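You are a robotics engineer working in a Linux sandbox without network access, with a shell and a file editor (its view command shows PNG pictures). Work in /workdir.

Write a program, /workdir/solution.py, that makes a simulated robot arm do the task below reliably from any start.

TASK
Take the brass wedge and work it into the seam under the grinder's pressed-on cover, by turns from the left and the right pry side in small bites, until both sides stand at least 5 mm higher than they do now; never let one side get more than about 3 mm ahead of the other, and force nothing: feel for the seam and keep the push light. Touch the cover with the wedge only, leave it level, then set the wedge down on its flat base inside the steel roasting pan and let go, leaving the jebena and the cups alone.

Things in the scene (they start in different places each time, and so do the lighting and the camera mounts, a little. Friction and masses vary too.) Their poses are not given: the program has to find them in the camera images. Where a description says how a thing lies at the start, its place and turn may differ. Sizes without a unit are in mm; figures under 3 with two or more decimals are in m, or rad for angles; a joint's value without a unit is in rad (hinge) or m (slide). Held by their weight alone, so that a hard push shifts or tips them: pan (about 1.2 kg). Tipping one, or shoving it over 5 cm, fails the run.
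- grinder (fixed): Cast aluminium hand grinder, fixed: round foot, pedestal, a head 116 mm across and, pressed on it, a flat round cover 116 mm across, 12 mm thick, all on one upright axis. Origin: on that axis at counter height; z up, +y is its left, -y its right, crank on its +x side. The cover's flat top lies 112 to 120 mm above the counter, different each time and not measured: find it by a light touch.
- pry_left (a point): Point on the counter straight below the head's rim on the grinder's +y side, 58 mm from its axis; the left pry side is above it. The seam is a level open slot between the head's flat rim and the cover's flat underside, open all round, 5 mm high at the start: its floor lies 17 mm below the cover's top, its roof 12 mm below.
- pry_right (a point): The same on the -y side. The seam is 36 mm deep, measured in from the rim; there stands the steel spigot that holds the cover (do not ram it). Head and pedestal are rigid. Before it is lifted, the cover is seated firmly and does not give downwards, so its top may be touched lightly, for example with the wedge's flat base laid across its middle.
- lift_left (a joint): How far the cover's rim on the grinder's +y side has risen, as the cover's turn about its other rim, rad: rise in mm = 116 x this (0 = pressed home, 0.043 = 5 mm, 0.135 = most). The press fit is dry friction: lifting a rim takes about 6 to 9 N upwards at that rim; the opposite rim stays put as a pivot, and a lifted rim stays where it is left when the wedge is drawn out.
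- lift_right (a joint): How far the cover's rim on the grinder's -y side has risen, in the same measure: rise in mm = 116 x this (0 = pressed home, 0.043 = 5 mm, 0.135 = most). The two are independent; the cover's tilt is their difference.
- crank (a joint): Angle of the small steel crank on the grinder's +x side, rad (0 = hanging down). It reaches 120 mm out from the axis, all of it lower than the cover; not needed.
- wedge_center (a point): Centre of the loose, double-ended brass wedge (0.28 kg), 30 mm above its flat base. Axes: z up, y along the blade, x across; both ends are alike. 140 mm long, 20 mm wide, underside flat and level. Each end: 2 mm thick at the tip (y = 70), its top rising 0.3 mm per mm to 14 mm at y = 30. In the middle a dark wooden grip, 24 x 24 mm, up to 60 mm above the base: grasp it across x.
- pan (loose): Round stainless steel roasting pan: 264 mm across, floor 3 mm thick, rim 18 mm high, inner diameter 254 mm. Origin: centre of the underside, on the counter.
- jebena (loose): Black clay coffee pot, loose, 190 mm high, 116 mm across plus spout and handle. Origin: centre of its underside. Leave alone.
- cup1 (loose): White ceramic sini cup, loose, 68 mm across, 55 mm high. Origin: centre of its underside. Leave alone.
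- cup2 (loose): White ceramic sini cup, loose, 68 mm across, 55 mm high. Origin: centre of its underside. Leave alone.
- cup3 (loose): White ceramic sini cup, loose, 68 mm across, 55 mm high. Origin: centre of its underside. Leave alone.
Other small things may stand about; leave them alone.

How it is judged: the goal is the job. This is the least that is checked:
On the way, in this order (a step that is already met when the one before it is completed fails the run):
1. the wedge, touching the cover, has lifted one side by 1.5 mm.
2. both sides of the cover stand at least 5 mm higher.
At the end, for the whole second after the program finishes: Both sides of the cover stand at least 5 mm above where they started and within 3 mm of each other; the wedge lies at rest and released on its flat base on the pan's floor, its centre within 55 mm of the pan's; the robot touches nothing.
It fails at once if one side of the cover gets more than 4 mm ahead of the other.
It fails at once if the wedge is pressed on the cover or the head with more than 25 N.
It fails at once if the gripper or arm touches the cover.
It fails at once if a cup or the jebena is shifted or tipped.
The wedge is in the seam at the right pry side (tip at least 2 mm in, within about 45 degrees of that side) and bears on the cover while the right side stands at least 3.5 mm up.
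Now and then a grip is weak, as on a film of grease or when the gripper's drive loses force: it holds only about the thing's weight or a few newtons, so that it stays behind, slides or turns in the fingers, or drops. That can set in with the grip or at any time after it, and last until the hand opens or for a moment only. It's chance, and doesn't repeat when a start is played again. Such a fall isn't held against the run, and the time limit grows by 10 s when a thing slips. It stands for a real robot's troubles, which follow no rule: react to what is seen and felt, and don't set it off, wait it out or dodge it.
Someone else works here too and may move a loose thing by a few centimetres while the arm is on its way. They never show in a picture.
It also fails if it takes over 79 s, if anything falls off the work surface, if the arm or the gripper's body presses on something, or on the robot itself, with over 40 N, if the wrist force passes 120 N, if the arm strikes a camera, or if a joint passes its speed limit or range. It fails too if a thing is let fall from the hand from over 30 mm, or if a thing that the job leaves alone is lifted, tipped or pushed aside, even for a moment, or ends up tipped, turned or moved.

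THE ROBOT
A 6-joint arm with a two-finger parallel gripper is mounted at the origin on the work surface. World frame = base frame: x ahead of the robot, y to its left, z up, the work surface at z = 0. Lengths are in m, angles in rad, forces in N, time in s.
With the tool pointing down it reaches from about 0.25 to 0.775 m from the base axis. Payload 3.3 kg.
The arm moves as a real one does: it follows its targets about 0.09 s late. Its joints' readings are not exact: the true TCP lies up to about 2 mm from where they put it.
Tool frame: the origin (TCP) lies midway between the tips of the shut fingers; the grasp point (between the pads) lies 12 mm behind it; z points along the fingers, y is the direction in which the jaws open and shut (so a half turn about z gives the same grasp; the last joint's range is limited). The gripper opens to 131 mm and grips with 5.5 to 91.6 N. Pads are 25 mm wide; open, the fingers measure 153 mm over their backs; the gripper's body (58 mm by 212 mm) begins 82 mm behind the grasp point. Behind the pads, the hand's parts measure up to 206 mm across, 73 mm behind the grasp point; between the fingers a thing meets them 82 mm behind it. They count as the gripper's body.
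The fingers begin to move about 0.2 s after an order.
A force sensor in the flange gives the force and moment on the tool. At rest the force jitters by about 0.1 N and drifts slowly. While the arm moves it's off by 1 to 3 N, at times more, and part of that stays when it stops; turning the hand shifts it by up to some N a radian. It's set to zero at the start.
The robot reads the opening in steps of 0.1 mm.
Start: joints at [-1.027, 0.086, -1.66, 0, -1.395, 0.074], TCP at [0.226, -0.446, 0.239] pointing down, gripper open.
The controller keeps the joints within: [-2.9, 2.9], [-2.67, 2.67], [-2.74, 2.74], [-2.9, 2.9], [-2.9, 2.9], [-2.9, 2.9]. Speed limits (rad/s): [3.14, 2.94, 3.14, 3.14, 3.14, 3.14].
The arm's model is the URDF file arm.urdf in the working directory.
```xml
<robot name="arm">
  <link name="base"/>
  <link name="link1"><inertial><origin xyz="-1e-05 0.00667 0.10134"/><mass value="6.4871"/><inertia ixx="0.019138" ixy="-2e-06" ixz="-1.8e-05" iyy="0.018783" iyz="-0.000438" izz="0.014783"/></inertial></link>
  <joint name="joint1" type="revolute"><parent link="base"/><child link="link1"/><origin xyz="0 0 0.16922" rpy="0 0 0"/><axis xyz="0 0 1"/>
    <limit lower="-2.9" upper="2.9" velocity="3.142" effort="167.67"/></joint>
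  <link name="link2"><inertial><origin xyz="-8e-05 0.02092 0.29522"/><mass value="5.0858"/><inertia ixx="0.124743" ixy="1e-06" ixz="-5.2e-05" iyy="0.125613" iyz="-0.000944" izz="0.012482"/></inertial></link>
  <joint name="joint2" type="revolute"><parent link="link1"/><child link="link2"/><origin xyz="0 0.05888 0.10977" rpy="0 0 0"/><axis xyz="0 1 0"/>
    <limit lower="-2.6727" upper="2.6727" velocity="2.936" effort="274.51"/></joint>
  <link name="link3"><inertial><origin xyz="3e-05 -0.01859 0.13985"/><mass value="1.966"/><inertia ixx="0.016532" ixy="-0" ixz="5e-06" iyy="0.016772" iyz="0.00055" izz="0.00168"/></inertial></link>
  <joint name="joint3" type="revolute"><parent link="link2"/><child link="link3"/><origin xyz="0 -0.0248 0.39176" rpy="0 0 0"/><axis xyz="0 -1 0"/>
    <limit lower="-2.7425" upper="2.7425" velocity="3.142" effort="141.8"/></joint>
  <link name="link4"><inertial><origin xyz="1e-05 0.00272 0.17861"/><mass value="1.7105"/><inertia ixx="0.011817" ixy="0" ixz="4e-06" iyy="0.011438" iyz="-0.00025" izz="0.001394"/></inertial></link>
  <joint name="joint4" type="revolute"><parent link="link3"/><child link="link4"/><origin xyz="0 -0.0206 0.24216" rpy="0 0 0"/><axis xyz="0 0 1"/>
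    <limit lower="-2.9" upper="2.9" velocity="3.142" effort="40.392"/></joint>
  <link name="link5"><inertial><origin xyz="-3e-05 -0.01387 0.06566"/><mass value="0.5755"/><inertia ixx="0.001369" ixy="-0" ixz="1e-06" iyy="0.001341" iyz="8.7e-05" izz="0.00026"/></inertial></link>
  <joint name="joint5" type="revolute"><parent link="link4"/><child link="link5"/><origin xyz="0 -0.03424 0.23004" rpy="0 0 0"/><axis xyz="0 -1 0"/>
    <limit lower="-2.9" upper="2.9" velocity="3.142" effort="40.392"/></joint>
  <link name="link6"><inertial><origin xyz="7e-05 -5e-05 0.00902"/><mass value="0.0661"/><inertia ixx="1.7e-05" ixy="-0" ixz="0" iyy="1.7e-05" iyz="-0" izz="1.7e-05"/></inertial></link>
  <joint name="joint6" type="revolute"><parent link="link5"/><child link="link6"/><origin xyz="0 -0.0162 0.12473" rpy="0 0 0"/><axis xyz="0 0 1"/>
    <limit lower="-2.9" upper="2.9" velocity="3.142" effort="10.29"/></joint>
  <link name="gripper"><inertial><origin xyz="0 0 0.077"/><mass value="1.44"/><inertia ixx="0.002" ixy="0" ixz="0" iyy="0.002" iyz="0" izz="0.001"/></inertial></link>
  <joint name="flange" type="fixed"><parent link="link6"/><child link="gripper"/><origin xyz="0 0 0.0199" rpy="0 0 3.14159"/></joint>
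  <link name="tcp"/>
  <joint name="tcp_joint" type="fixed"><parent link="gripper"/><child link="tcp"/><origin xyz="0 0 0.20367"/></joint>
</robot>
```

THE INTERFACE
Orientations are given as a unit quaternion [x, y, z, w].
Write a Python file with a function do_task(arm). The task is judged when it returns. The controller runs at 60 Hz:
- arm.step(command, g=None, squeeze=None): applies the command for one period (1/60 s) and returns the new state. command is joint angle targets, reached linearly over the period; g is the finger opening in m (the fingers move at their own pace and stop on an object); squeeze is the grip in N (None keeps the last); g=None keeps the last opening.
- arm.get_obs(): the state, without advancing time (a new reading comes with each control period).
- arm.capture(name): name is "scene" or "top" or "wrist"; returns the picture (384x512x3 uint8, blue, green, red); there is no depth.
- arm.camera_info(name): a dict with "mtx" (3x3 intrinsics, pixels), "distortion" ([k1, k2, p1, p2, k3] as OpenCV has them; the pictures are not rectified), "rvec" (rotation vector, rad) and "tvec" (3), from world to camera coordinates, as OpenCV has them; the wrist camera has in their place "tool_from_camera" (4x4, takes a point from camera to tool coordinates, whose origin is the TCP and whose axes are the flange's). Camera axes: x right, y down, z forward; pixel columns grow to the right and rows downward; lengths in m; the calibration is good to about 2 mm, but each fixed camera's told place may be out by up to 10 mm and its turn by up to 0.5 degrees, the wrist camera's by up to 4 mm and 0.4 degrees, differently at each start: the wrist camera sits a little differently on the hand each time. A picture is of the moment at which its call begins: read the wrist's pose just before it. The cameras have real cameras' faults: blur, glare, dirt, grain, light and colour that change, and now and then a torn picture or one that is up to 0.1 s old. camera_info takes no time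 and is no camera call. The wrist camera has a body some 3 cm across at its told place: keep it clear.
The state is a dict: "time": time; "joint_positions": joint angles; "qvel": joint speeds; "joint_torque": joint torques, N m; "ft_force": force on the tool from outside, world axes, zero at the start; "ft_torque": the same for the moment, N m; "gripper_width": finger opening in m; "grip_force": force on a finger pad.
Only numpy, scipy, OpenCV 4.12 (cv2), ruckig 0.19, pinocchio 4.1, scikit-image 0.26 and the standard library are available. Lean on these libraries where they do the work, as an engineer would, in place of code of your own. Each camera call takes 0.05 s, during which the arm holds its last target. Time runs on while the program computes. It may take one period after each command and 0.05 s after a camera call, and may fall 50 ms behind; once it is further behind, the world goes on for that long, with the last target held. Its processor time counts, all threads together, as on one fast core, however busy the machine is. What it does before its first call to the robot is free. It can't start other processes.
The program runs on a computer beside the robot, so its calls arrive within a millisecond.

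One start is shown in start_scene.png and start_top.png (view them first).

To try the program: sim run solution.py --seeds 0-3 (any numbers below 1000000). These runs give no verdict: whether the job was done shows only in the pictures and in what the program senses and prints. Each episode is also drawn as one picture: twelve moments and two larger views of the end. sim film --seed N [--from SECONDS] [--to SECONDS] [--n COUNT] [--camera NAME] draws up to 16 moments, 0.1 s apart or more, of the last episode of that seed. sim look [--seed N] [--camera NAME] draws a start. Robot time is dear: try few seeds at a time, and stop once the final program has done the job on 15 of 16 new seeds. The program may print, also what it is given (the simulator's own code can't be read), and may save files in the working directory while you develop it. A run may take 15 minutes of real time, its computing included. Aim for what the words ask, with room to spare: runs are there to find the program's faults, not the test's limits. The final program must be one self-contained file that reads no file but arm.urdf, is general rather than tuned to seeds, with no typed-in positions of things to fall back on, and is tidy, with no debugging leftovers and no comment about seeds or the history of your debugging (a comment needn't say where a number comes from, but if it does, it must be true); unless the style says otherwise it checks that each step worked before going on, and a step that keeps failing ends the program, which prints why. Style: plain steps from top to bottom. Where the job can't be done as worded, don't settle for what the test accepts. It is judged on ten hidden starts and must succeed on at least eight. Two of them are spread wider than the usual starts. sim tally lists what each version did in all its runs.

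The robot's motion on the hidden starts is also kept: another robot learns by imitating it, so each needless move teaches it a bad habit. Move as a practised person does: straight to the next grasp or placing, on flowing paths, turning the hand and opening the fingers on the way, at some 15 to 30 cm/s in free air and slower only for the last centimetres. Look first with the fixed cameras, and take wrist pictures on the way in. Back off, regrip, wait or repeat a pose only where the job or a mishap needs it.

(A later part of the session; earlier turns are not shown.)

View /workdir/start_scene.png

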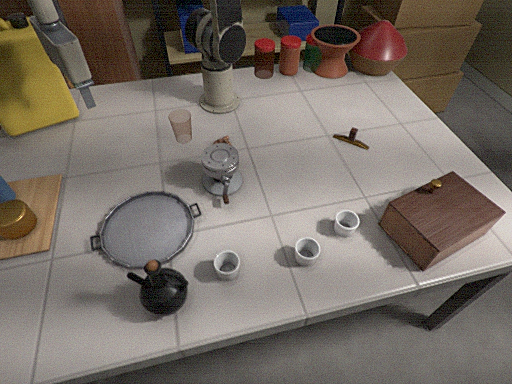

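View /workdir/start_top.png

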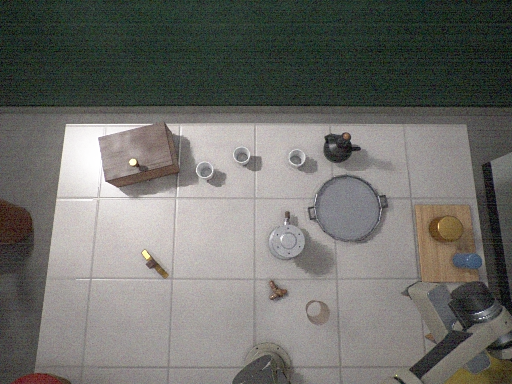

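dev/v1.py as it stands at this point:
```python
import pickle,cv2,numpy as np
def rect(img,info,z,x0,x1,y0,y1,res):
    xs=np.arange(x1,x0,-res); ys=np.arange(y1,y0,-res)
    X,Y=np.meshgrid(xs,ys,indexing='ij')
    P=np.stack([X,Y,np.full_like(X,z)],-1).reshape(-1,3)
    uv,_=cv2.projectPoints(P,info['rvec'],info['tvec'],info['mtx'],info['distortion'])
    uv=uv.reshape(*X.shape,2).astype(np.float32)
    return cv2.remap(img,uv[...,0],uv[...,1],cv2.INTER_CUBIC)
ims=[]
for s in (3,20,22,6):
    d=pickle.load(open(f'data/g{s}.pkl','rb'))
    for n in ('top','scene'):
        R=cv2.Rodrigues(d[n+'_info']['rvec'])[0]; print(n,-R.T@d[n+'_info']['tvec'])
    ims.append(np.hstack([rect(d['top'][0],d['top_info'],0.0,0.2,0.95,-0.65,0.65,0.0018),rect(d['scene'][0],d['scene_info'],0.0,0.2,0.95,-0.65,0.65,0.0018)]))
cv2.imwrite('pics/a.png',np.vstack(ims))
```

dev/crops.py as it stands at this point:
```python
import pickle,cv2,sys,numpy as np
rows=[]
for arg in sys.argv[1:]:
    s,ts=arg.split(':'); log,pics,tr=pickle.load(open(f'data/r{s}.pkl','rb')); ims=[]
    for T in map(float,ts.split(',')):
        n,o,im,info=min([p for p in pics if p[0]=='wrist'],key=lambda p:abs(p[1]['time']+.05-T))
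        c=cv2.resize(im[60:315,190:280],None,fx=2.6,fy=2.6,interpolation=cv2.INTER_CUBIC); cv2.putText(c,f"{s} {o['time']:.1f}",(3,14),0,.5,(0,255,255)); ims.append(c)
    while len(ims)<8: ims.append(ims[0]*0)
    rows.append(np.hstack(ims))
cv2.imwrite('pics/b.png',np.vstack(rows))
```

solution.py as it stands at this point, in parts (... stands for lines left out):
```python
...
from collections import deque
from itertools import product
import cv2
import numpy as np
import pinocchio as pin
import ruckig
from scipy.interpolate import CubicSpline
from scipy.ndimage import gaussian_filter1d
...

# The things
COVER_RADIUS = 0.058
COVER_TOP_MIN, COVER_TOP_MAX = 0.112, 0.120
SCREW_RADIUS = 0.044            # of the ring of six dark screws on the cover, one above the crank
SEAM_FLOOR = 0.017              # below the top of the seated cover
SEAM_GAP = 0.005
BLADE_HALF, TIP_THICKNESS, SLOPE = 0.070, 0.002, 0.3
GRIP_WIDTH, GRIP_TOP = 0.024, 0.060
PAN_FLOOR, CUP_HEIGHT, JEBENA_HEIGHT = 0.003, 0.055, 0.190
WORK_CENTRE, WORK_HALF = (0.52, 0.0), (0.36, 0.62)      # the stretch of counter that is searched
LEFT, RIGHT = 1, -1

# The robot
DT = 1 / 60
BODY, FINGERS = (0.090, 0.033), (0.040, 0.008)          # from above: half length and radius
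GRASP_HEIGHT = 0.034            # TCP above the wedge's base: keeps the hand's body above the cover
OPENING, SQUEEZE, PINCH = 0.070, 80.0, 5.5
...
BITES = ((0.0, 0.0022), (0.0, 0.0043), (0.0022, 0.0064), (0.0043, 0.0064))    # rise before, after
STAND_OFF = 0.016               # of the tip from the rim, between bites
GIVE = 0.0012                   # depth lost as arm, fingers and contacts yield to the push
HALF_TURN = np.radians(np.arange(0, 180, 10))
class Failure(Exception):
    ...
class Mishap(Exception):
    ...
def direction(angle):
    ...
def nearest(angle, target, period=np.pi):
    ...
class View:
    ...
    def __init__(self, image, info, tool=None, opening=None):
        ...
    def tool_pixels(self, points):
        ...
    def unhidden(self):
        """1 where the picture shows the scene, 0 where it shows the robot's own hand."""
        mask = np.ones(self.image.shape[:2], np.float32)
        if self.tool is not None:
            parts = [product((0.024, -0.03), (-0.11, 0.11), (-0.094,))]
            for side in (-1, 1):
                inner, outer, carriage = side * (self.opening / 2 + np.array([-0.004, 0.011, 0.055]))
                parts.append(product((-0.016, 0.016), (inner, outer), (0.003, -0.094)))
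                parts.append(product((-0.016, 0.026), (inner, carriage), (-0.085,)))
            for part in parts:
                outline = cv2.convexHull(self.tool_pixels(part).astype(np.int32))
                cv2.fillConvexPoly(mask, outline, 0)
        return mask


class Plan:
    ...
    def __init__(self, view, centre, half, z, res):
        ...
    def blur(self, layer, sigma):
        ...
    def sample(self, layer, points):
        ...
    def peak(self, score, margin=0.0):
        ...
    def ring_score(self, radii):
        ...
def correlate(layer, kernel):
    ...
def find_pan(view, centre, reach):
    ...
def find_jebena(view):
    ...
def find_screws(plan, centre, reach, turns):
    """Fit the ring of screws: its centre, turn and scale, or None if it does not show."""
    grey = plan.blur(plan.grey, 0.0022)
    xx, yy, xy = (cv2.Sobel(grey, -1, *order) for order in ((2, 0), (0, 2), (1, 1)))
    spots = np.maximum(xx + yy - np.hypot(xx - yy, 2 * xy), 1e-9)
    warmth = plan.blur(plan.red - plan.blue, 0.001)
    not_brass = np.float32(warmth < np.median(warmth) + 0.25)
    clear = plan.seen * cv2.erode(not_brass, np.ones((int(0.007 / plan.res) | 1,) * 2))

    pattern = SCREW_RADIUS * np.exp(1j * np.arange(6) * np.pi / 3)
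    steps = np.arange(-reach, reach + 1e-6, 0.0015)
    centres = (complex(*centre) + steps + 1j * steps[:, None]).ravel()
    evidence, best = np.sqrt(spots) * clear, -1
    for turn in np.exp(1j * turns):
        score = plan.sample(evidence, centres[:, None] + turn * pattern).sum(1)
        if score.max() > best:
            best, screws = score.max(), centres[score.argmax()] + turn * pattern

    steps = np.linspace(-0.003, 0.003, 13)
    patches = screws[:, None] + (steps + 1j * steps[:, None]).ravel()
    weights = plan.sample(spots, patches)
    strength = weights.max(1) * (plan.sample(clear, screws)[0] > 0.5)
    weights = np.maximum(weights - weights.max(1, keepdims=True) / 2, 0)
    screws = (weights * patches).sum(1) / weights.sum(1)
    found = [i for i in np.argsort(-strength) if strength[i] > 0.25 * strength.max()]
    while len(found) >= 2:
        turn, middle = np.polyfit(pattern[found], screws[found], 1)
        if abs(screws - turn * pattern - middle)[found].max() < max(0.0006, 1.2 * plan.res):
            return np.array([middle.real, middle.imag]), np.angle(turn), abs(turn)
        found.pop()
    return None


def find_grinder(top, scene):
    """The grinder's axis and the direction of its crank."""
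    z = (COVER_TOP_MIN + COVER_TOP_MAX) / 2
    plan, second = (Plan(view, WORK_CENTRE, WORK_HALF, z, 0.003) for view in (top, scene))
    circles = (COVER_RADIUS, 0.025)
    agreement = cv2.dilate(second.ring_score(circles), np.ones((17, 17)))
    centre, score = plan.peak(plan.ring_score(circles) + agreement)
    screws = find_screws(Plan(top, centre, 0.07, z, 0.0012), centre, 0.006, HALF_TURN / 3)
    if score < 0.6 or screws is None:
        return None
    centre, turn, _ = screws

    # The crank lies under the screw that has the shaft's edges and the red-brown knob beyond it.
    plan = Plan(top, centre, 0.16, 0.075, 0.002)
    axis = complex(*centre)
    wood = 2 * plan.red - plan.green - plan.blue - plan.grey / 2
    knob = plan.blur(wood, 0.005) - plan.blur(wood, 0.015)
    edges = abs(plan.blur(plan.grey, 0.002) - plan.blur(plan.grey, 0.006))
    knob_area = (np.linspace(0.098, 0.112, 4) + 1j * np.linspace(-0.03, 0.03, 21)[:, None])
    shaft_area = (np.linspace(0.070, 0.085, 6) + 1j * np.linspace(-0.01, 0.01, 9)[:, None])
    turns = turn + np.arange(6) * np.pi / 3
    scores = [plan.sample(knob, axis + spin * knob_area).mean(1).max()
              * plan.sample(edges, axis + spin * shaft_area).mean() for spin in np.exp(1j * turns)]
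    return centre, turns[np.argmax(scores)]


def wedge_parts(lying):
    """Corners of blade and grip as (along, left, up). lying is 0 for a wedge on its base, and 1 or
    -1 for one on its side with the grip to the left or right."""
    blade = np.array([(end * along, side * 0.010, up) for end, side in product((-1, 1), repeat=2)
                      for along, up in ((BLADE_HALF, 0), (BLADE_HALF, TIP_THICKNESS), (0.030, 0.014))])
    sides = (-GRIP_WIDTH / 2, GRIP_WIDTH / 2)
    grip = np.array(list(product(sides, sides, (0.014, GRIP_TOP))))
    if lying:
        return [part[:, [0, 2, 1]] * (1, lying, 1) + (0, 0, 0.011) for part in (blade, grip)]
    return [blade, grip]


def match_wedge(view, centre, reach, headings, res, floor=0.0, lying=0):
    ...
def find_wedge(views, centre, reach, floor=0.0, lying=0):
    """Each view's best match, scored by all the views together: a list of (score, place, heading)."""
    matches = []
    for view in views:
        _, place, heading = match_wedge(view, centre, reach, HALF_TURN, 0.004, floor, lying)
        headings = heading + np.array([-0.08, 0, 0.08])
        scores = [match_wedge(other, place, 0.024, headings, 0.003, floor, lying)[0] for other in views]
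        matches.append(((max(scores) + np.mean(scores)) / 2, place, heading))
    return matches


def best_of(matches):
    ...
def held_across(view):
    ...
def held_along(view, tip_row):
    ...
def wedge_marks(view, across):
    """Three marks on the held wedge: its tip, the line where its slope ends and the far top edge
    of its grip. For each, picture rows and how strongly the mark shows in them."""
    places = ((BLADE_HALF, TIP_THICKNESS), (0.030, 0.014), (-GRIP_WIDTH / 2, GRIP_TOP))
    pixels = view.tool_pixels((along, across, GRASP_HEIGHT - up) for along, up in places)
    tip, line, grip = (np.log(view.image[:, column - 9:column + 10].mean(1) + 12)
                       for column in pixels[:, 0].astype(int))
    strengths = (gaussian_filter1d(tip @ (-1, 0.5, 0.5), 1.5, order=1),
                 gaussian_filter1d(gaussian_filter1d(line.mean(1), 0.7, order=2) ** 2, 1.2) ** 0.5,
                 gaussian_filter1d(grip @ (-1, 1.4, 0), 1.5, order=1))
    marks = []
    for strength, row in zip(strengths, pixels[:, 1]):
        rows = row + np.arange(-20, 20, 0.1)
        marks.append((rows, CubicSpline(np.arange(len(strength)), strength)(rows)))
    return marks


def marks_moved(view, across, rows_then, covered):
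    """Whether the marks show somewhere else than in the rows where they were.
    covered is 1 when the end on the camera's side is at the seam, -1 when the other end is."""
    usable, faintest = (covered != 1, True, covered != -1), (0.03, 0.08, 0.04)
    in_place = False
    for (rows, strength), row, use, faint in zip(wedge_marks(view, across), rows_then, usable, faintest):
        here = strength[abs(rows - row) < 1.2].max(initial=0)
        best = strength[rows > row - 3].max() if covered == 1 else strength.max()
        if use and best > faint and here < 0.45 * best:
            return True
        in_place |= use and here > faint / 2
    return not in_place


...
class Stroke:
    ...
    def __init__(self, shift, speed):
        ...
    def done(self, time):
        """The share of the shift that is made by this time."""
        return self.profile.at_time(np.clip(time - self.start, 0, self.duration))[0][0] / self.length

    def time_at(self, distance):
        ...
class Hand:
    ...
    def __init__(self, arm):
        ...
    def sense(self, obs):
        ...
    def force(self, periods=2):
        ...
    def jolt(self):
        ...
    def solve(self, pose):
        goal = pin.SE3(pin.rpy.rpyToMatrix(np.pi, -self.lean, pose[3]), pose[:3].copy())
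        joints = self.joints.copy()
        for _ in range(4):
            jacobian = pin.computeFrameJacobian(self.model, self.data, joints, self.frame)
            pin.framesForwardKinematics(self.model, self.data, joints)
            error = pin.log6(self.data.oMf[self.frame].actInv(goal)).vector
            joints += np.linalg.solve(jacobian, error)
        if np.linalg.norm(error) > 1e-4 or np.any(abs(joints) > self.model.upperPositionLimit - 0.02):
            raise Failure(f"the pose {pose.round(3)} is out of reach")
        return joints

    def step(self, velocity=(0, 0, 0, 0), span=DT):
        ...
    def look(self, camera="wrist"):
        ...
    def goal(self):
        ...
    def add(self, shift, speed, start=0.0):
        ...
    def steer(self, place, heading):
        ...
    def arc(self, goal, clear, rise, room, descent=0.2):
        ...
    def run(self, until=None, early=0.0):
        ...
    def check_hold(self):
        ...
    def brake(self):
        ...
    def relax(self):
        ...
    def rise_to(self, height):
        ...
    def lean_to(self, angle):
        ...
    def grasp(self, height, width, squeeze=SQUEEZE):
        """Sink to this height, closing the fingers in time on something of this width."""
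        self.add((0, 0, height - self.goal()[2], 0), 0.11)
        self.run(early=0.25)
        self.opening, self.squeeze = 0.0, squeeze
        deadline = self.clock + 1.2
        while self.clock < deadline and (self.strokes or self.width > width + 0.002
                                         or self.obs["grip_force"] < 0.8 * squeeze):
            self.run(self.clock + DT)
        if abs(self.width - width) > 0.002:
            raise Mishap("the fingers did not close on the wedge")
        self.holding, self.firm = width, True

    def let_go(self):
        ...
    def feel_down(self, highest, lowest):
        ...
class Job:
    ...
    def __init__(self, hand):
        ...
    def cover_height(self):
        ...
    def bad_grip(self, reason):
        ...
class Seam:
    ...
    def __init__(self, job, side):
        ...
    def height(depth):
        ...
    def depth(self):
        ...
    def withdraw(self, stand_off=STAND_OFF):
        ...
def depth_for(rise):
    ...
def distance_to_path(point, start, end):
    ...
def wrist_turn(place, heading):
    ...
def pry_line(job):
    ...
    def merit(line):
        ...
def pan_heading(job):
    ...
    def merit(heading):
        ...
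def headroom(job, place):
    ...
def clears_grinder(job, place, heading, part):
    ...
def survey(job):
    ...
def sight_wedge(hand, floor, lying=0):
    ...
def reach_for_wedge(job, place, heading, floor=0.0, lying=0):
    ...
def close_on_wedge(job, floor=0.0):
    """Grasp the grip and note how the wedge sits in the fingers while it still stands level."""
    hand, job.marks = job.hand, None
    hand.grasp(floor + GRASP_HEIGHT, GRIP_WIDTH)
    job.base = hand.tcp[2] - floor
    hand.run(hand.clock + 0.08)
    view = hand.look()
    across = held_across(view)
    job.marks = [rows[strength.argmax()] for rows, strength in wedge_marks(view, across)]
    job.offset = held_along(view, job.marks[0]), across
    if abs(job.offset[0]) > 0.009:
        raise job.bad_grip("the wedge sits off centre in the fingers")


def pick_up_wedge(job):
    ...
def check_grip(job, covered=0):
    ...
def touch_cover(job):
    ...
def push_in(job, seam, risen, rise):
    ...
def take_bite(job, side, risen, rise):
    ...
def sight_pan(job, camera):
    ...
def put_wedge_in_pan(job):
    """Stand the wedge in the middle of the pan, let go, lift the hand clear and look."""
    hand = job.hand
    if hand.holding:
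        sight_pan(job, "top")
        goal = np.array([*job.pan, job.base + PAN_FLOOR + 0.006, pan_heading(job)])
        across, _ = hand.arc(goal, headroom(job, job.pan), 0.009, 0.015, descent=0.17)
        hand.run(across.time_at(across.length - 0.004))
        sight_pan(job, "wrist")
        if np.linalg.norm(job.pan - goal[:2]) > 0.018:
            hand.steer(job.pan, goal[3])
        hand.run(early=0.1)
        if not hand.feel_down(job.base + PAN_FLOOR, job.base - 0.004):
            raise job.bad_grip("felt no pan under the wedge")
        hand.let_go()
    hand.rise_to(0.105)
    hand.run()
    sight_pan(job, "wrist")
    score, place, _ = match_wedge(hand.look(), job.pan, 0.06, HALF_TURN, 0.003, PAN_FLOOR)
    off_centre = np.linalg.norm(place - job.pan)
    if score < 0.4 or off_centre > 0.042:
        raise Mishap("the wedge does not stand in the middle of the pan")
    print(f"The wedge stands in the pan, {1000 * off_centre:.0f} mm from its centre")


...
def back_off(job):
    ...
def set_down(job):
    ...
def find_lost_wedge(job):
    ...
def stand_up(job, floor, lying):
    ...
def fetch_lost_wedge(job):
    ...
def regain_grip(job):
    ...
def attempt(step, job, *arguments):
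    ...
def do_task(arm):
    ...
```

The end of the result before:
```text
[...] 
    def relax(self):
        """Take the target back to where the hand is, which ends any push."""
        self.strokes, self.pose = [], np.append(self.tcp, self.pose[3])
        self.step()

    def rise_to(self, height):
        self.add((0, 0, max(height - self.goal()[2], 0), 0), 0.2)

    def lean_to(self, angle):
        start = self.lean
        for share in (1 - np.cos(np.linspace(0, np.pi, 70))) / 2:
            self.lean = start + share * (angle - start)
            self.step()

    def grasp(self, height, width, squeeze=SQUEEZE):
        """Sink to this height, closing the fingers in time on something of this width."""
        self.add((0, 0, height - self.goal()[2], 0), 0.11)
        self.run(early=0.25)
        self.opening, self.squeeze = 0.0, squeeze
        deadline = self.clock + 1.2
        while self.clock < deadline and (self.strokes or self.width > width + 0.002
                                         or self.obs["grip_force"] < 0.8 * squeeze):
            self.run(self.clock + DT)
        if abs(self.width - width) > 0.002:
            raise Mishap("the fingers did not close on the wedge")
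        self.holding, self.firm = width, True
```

```bash
cd /workdir; python - <<'E'
s=open('solution.py').read()
def sub(a,b,new):
    global s
    i=s.index(a); j=s.index(b,i) if b else len(s); s=s[:i]+new+s[j:]
def rep(a,b):
    global s
    assert a in s,a
    s=s.replace(a,b)
rep("inner, outer, carriage = side * (self.opening / 2 + np.array([-0.004, 0.011, 0.055]))","inner, outer, slide = side * (self.opening / 2 + np.array([-0.004, 0.011, 0.055]))")
rep("(inner, carriage)","(inner, slide)")
rep("BLADE_HALF, TIP_THICKNESS, SLOPE = 0.070, 0.002, 0.3\n","BLADE_HALF, TIP_THICKNESS, SLOPE = 0.070, 0.002, 0.3\nSHOULDER = (0.030, 0.014)       # where the slope ends: from the wedge's middle, above its base\n")
rep("(BLADE_HALF, TIP_THICKNESS), (0.030, 0.014))])","(BLADE_HALF, TIP_THICKNESS), SHOULDER)])")
rep("(BLADE_HALF, TIP_THICKNESS), (0.030, 0.014), (-GRIP","(BLADE_HALF, TIP_THICKNESS), SHOULDER, (-GRIP")
rep("sides, (0.014, GRIP_TOP))","sides, (SHOULDER[1], GRIP_TOP))")
rep("scored by all the views together: a list of (score, place, heading).","scored by all the views: a list of (score, place, heading).")
rep("[match_wedge(other, place, 0.024, headings, 0.003, floor, lying)[0] for other in views]","[match_wedge(v, place, 0.024, headings, 0.003, floor, lying)[0] for v in views]")
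rep('''    in_place = False
    for (rows, strength), row, use, faint in zip(wedge_marks(view, across), rows_then, usable, faintest):''','''    marks, in_place = wedge_marks(view, across), False
    for (rows, strength), row, use, faint in zip(marks, rows_then, usable, faintest):''')
rep("        return self.profile.at_time(np.clip(time - self.start, 0, self.duration))[0][0] / self.length","        elapsed = np.clip(time - self.start, 0, self.duration)\n        return self.profile.at_time(elapsed)[0][0] / self.length")
rep("        if np.linalg.norm(error) > 1e-4 or np.any(abs(joints) > self.model.upperPositionLimit - 0.02):","        in_range = np.all(abs(joints) < self.model.upperPositionLimit - 0.02)\n        if np.linalg.norm(error) > 1e-4 or not in_range:")
sub("        while self.clock < deadline and (self.strokes or self.width > width","        if abs(self.width - width)",'''        while self.clock < deadline and (self.strokes or self.width > width + 0.002):
            self.run(self.clock + DT)
        self.run(self.clock + 0.07)
''')
rep("    hand.run(hand.clock + 0.08)\n    view = hand.look()","    hand.run(hand.clock + 0.03)\n    view = hand.look()")
sub('''    score, place, _ = match_wedge(hand.look(), job.pan''','''        raise Mishap("the wedge does not stand in''','''    view, headings = hand.look(), hand.pose[3] + HALF_TURN
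    (score, place, _), *toppled = (match_wedge(view, job.pan, 0.06, headings, 0.003, PAN_FLOOR, way)
                                   for way in (0, 1, -1))
    off_centre = np.linalg.norm(place - job.pan)
    if score < max(0.4, best_of(toppled)[0]) or off_centre > 0.042:
''')
rep("    knob_area = (np.linspace(0.098, 0.112, 4) + 1j * np.linspace(-0.03, 0.03, 21)[:, None])","    knob_area = np.linspace(0.098, 0.112, 4) + 1j * np.linspace(-0.03, 0.03, 21)[:, None]")
rep("    shaft_area = (np.linspace(0.070, 0.085, 6) + 1j * np.linspace(-0.01, 0.01, 9)[:, None])","    shaft_area = np.linspace(0.070, 0.085, 6) + 1j * np.linspace(-0.01, 0.01, 9)[:, None]")
rep('''(0.003, -0.094)))
                parts.append''','''(0.003, -0.094)))
                parts.append''')
rep("    spots = np.maximum(xx + yy - np.hypot(xx - yy, 2 * xy), 1e-9)\n","    spots = np.maximum(xx + yy - np.hypot(xx - yy, 2 * xy), 1e-9)       # dark and round\n")
rep("    pattern = SCREW_RADIUS","    # Search for the whole pattern; points in the plane are complex numbers here.\n    pattern = SCREW_RADIUS")
rep("    steps = np.linspace(-0.003, 0.003, 13)\n","    # Centre on each screw that shows, and fit without the faintest until the rest agree.\n    steps = np.linspace(-0.003, 0.003, 13)\n")
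open('solution.py','w').write(s)
E
awk 'length>100{print FILENAME": "FNR": "length}' solution.py
cat > dev/sv.py <<'E'
import pickle,sys,time
exec(open('solution.py').read())
for s in range(24):
    d=pickle.load(open(f'data/g{s}.pkl','rb')); o=''
    for k in (0,1):
        top=View(d['top'][k],d['top_info']); sc=View(d['scene'][k],d['scene_info']); t=time.process_time()
        m=find_wedge((top,sc),WORK_CENTRE,WORK_HALF); g=find_grinder(top,sc); p,ps=find_pan(top,WORK_CENTRE,WORK_HALF)
        o+=' | w %.2f %.2f d %.0f pan %.2f yaw %.0f t %.2f'%(m[0][0],m[1][0],1e3*np.linalg.norm(m[0][1]-m[1][1]),ps,np.degrees(nearest(g[1],0,2*np.pi)),time.process_time()-t)
    print(s,o)
E
python dev/sv.py
cat > dev/go.sh <<'E'
#!/bin/bash
cd /workdir
cat solution.py $2 dev/z_log.py > dev/trial.py
sim run dev/trial.py --seeds $1 > /tmp/out.txt; cat /tmp/out.txt; cat /tmp/out.txt >> dev/all_out.txt
python - <<'P'
import re,os
t=open('/tmp/out.txt').read()
for s,k in re.findall(r'seed (\d+):.*?key (\d+)',t,re.S):
    if os.path.exists(f'data/run_{k}.pkl'): os.rename(f'data/run_{k}.pkl',f'data/r{s}.pkl')
P
E
cat > dev/y_clear.py <<'E'

_take, _step2 = take_bite, Hand.step
CL = dict(job=None, m=1.0)
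def take_bite(job, *a):
    CL['job'] = job; CL['seams'] = [Seam(job, 1), Seam(job, -1)]; CL['m'] = 1.0
    _take(job, *a); print('   least clearance in transit %.1f mm' % (CL['m'] * 1e3))
def step2(self, *a, **k):
    _step2(self, *a, **k); j = CL['job']
    if j and not j.pried:
        s = min(CL['seams'], key=lambda s: s.depth()); h = self.tcp[2] - j.base - j.cover_top
        if -0.0115 < h and np.linalg.norm(self.velocity) > 0.03 and (h < -0.003 or s.depth() < 0.1): CL['m'] = min(CL['m'], max(-s.depth(), h - j.rise[s.side]))
Hand.step = step2
E
cat dev/y_clear.py dev/y_measure.py > dev/y_tmp.py; dev/go.sh 9-10 dev/y_tmp.py
```

```text
0  | w 0.82 0.83 d 27 pan 0.56 yaw -17 t 0.13 | w 0.82 0.82 d 20 pan 0.56 yaw -17 t 0.12
1  | w 0.76 0.66 d 20 pan 0.64 yaw 15 t 0.11 | w 0.76 0.66 d 20 pan 0.64 yaw 15 t 0.15
2  | w 0.85 0.85 d 6 pan 0.61 yaw -14 t 0.15 | w 0.85 0.85 d 6 pan 0.61 yaw -14 t 0.14
3  | w 0.83 0.83 d 4 pan 0.66 yaw 3 t 0.10 | w 0.84 0.83 d 4 pan 0.66 yaw 3 t 0.10
4  | w 0.80 0.80 d 14 pan 0.64 yaw -15 t 0.10 | w 0.80 0.81 d 14 pan 0.64 yaw -15 t 0.10
5  | w 0.80 0.81 d 4 pan 0.65 yaw -8 t 0.11 | w 0.80 0.81 d 4 pan 0.65 yaw -8 t 0.10
6  | w 0.78 0.77 d 9 pan 0.62 yaw -4 t 0.13 | w 0.76 0.76 d 9 pan 0.62 yaw -4 t 0.13
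7  | w 0.81 0.80 d 12 pan 0.70 yaw -9 t 0.10 | w 0.81 0.81 d 12 pan 0.70 yaw -9 t 0.10
8  | w 0.83 0.83 d 16 pan 0.62 yaw 10 t 0.10 | w 0.82 0.83 d 16 pan 0.62 yaw 10 t 0.09
9  | w 0.82 0.83 d 13 pan 0.69 yaw 9 t 0.10 | w 0.82 0.82 d 13 pan 0.70 yaw 9 t 0.11
10  | w 0.86 0.87 d 6 pan 0.61 yaw -12 t 0.10 | w 0.87 0.87 d 6 pan 0.62 yaw -12 t 0.10
11  | w 0.80 0.78 d 24 pan 0.66 yaw -16 t 0.12 | w 0.80 0.79 d 24 pan 0.64 yaw -16 t 0.12
12  | w 0.84 0.84 d 16 pan 0.62 yaw -11 t 0.10 | w 0.84 0.84 d 16 pan 0.62 yaw -11 t 0.10
13  | w 0.79 0.80 d 13 pan 0.65 yaw -8 t 0.10 | w 0.80 0.80 d 13 pan 0.65 yaw -8 t 0.11
14  | w 0.81 0.73 d 8 pan 0.68 yaw 13 t 0.14 | w 0.80 0.72 d 8 pan 0.67 yaw 13 t 0.14
15  | w 0.83 0.81 d 8 pan 0.70 yaw -16 t 0.13 | w 0.83 0.82 d 8 pan 0.70 yaw -16 t 0.13
16  | w 0.81 0.81 d 26 pan 0.64 yaw -5 t 0.13 | w 0.80 0.80 d 27 pan 0.64 yaw -5 t 0.11
17  | w 0.82 0.83 d 30 pan 0.63 yaw -5 t 0.10 | w 0.82 0.83 d 30 pan 0.63 yaw -5 t 0.10
18  | w 0.81 0.82 d 13 pan 0.60 yaw -14 t 0.10 | w 0.81 0.82 d 13 pan 0.60 yaw -14 t 0.10
19  | w 0.82 0.82 d 23 pan 0.71 yaw -15 t 0.13 | w 0.83 0.83 d 23 pan 0.71 yaw -15 t 0.15
20  | w 0.81 0.81 d 9 pan 0.64 yaw 1 t 0.16 | w 0.81 0.81 d 9 pan 0.66 yaw 1 t 0.16
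21  | w 0.81 0.80 d 14 pan 0.75 yaw -14 t 0.15 | w 0.81 0.80 d 14 pan 0.75 yaw -14 t 0.16
22  | w 0.86 0.86 d 6 pan 0.63 yaw 5 t 0.15 | w 0.87 0.86 d 6 pan 0.61 yaw 5 t 0.15
23  | w 0.80 0.80 d 29 pan 0.63 yaw -14 t 0.16 | w 0.80 0.80 d 25 pan 0.63 yaw -14 t 0.16
seed 9: ran (37.94 s, 0.24 s of it while the program computed)
  peaks (forces smoothed over 0.04 s; joint_speed as a share of its limit): {'wrist_N': 7.77, 'joint_speed': 0.45}; upsets: ['wedge was moved 22 mm at 1.6 s']
  printed:
    Right side up 2.2 mm: the cover bore on the wedge from 10.1 to 18.6 mm in, push up to 5.7 N
       least clearance in transit 6.1 mm
    Left side up 4.3 mm: the cover bore on the wedge from 11.2 to 25.6 mm in, push up to 5.8 N
       least clearance in transit 6.9 mm
    Right side up 6.4 mm: the cover bore on the wedge from 18.7 to 32.8 mm in, push up to 5.9 N
       least clearance in transit 7.1 mm
    Left side up 6.4 mm: the cover bore on the wedge from 25.4 to 32.6 mm in, push up to 5.8 N
       least clearance in transit 6.2 mm
    MEASURED rise side 1 6.06
    MEASURED rise side -1 6.69
    The wedge stands in the pan, 15 mm from its centre
    key 968169 end 36.4833
seed 10: ran (36.96 s, 0.17 s of it while the program computed)
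  peaks (forces smoothed over 0.04 s; joint_speed as a share of its limit): {'wrist_N': 9.82, 'joint_speed': 0.57}
  printed:
    Right side up 2.2 mm: the cover bore on the wedge from 10.4 to 18.6 mm in, push up to 5.0 N
       least clearance in transit 5.1 mm
    Left side up 4.3 mm: the cover bore on the wedge from 10.9 to 25.6 mm in, push up to 5.4 N
       least clearance in transit 5.8 mm
    Right side up 6.4 mm: the cover bore on the wedge from 18.8 to 32.7 mm in, push up to 5.4 N
       least clearance in transit 5.8 mm
    Left side up 6.4 mm: the cover bore on the wedge from 25.6 to 32.8 mm in, push up to 5.2 N
       least clearance in transit 6.6 mm
    MEASURED rise side 1 6.38
    MEASURED rise side -1 6.42
    The wedge stands in the pan, 4 mm from its centre
    key 507703 end 35.575
seed 9 drawn, picture: /workdir/pics/film_54_9.png
seed 10 drawn, picture: /workdir/pics/film_54_10.png
2 run
```

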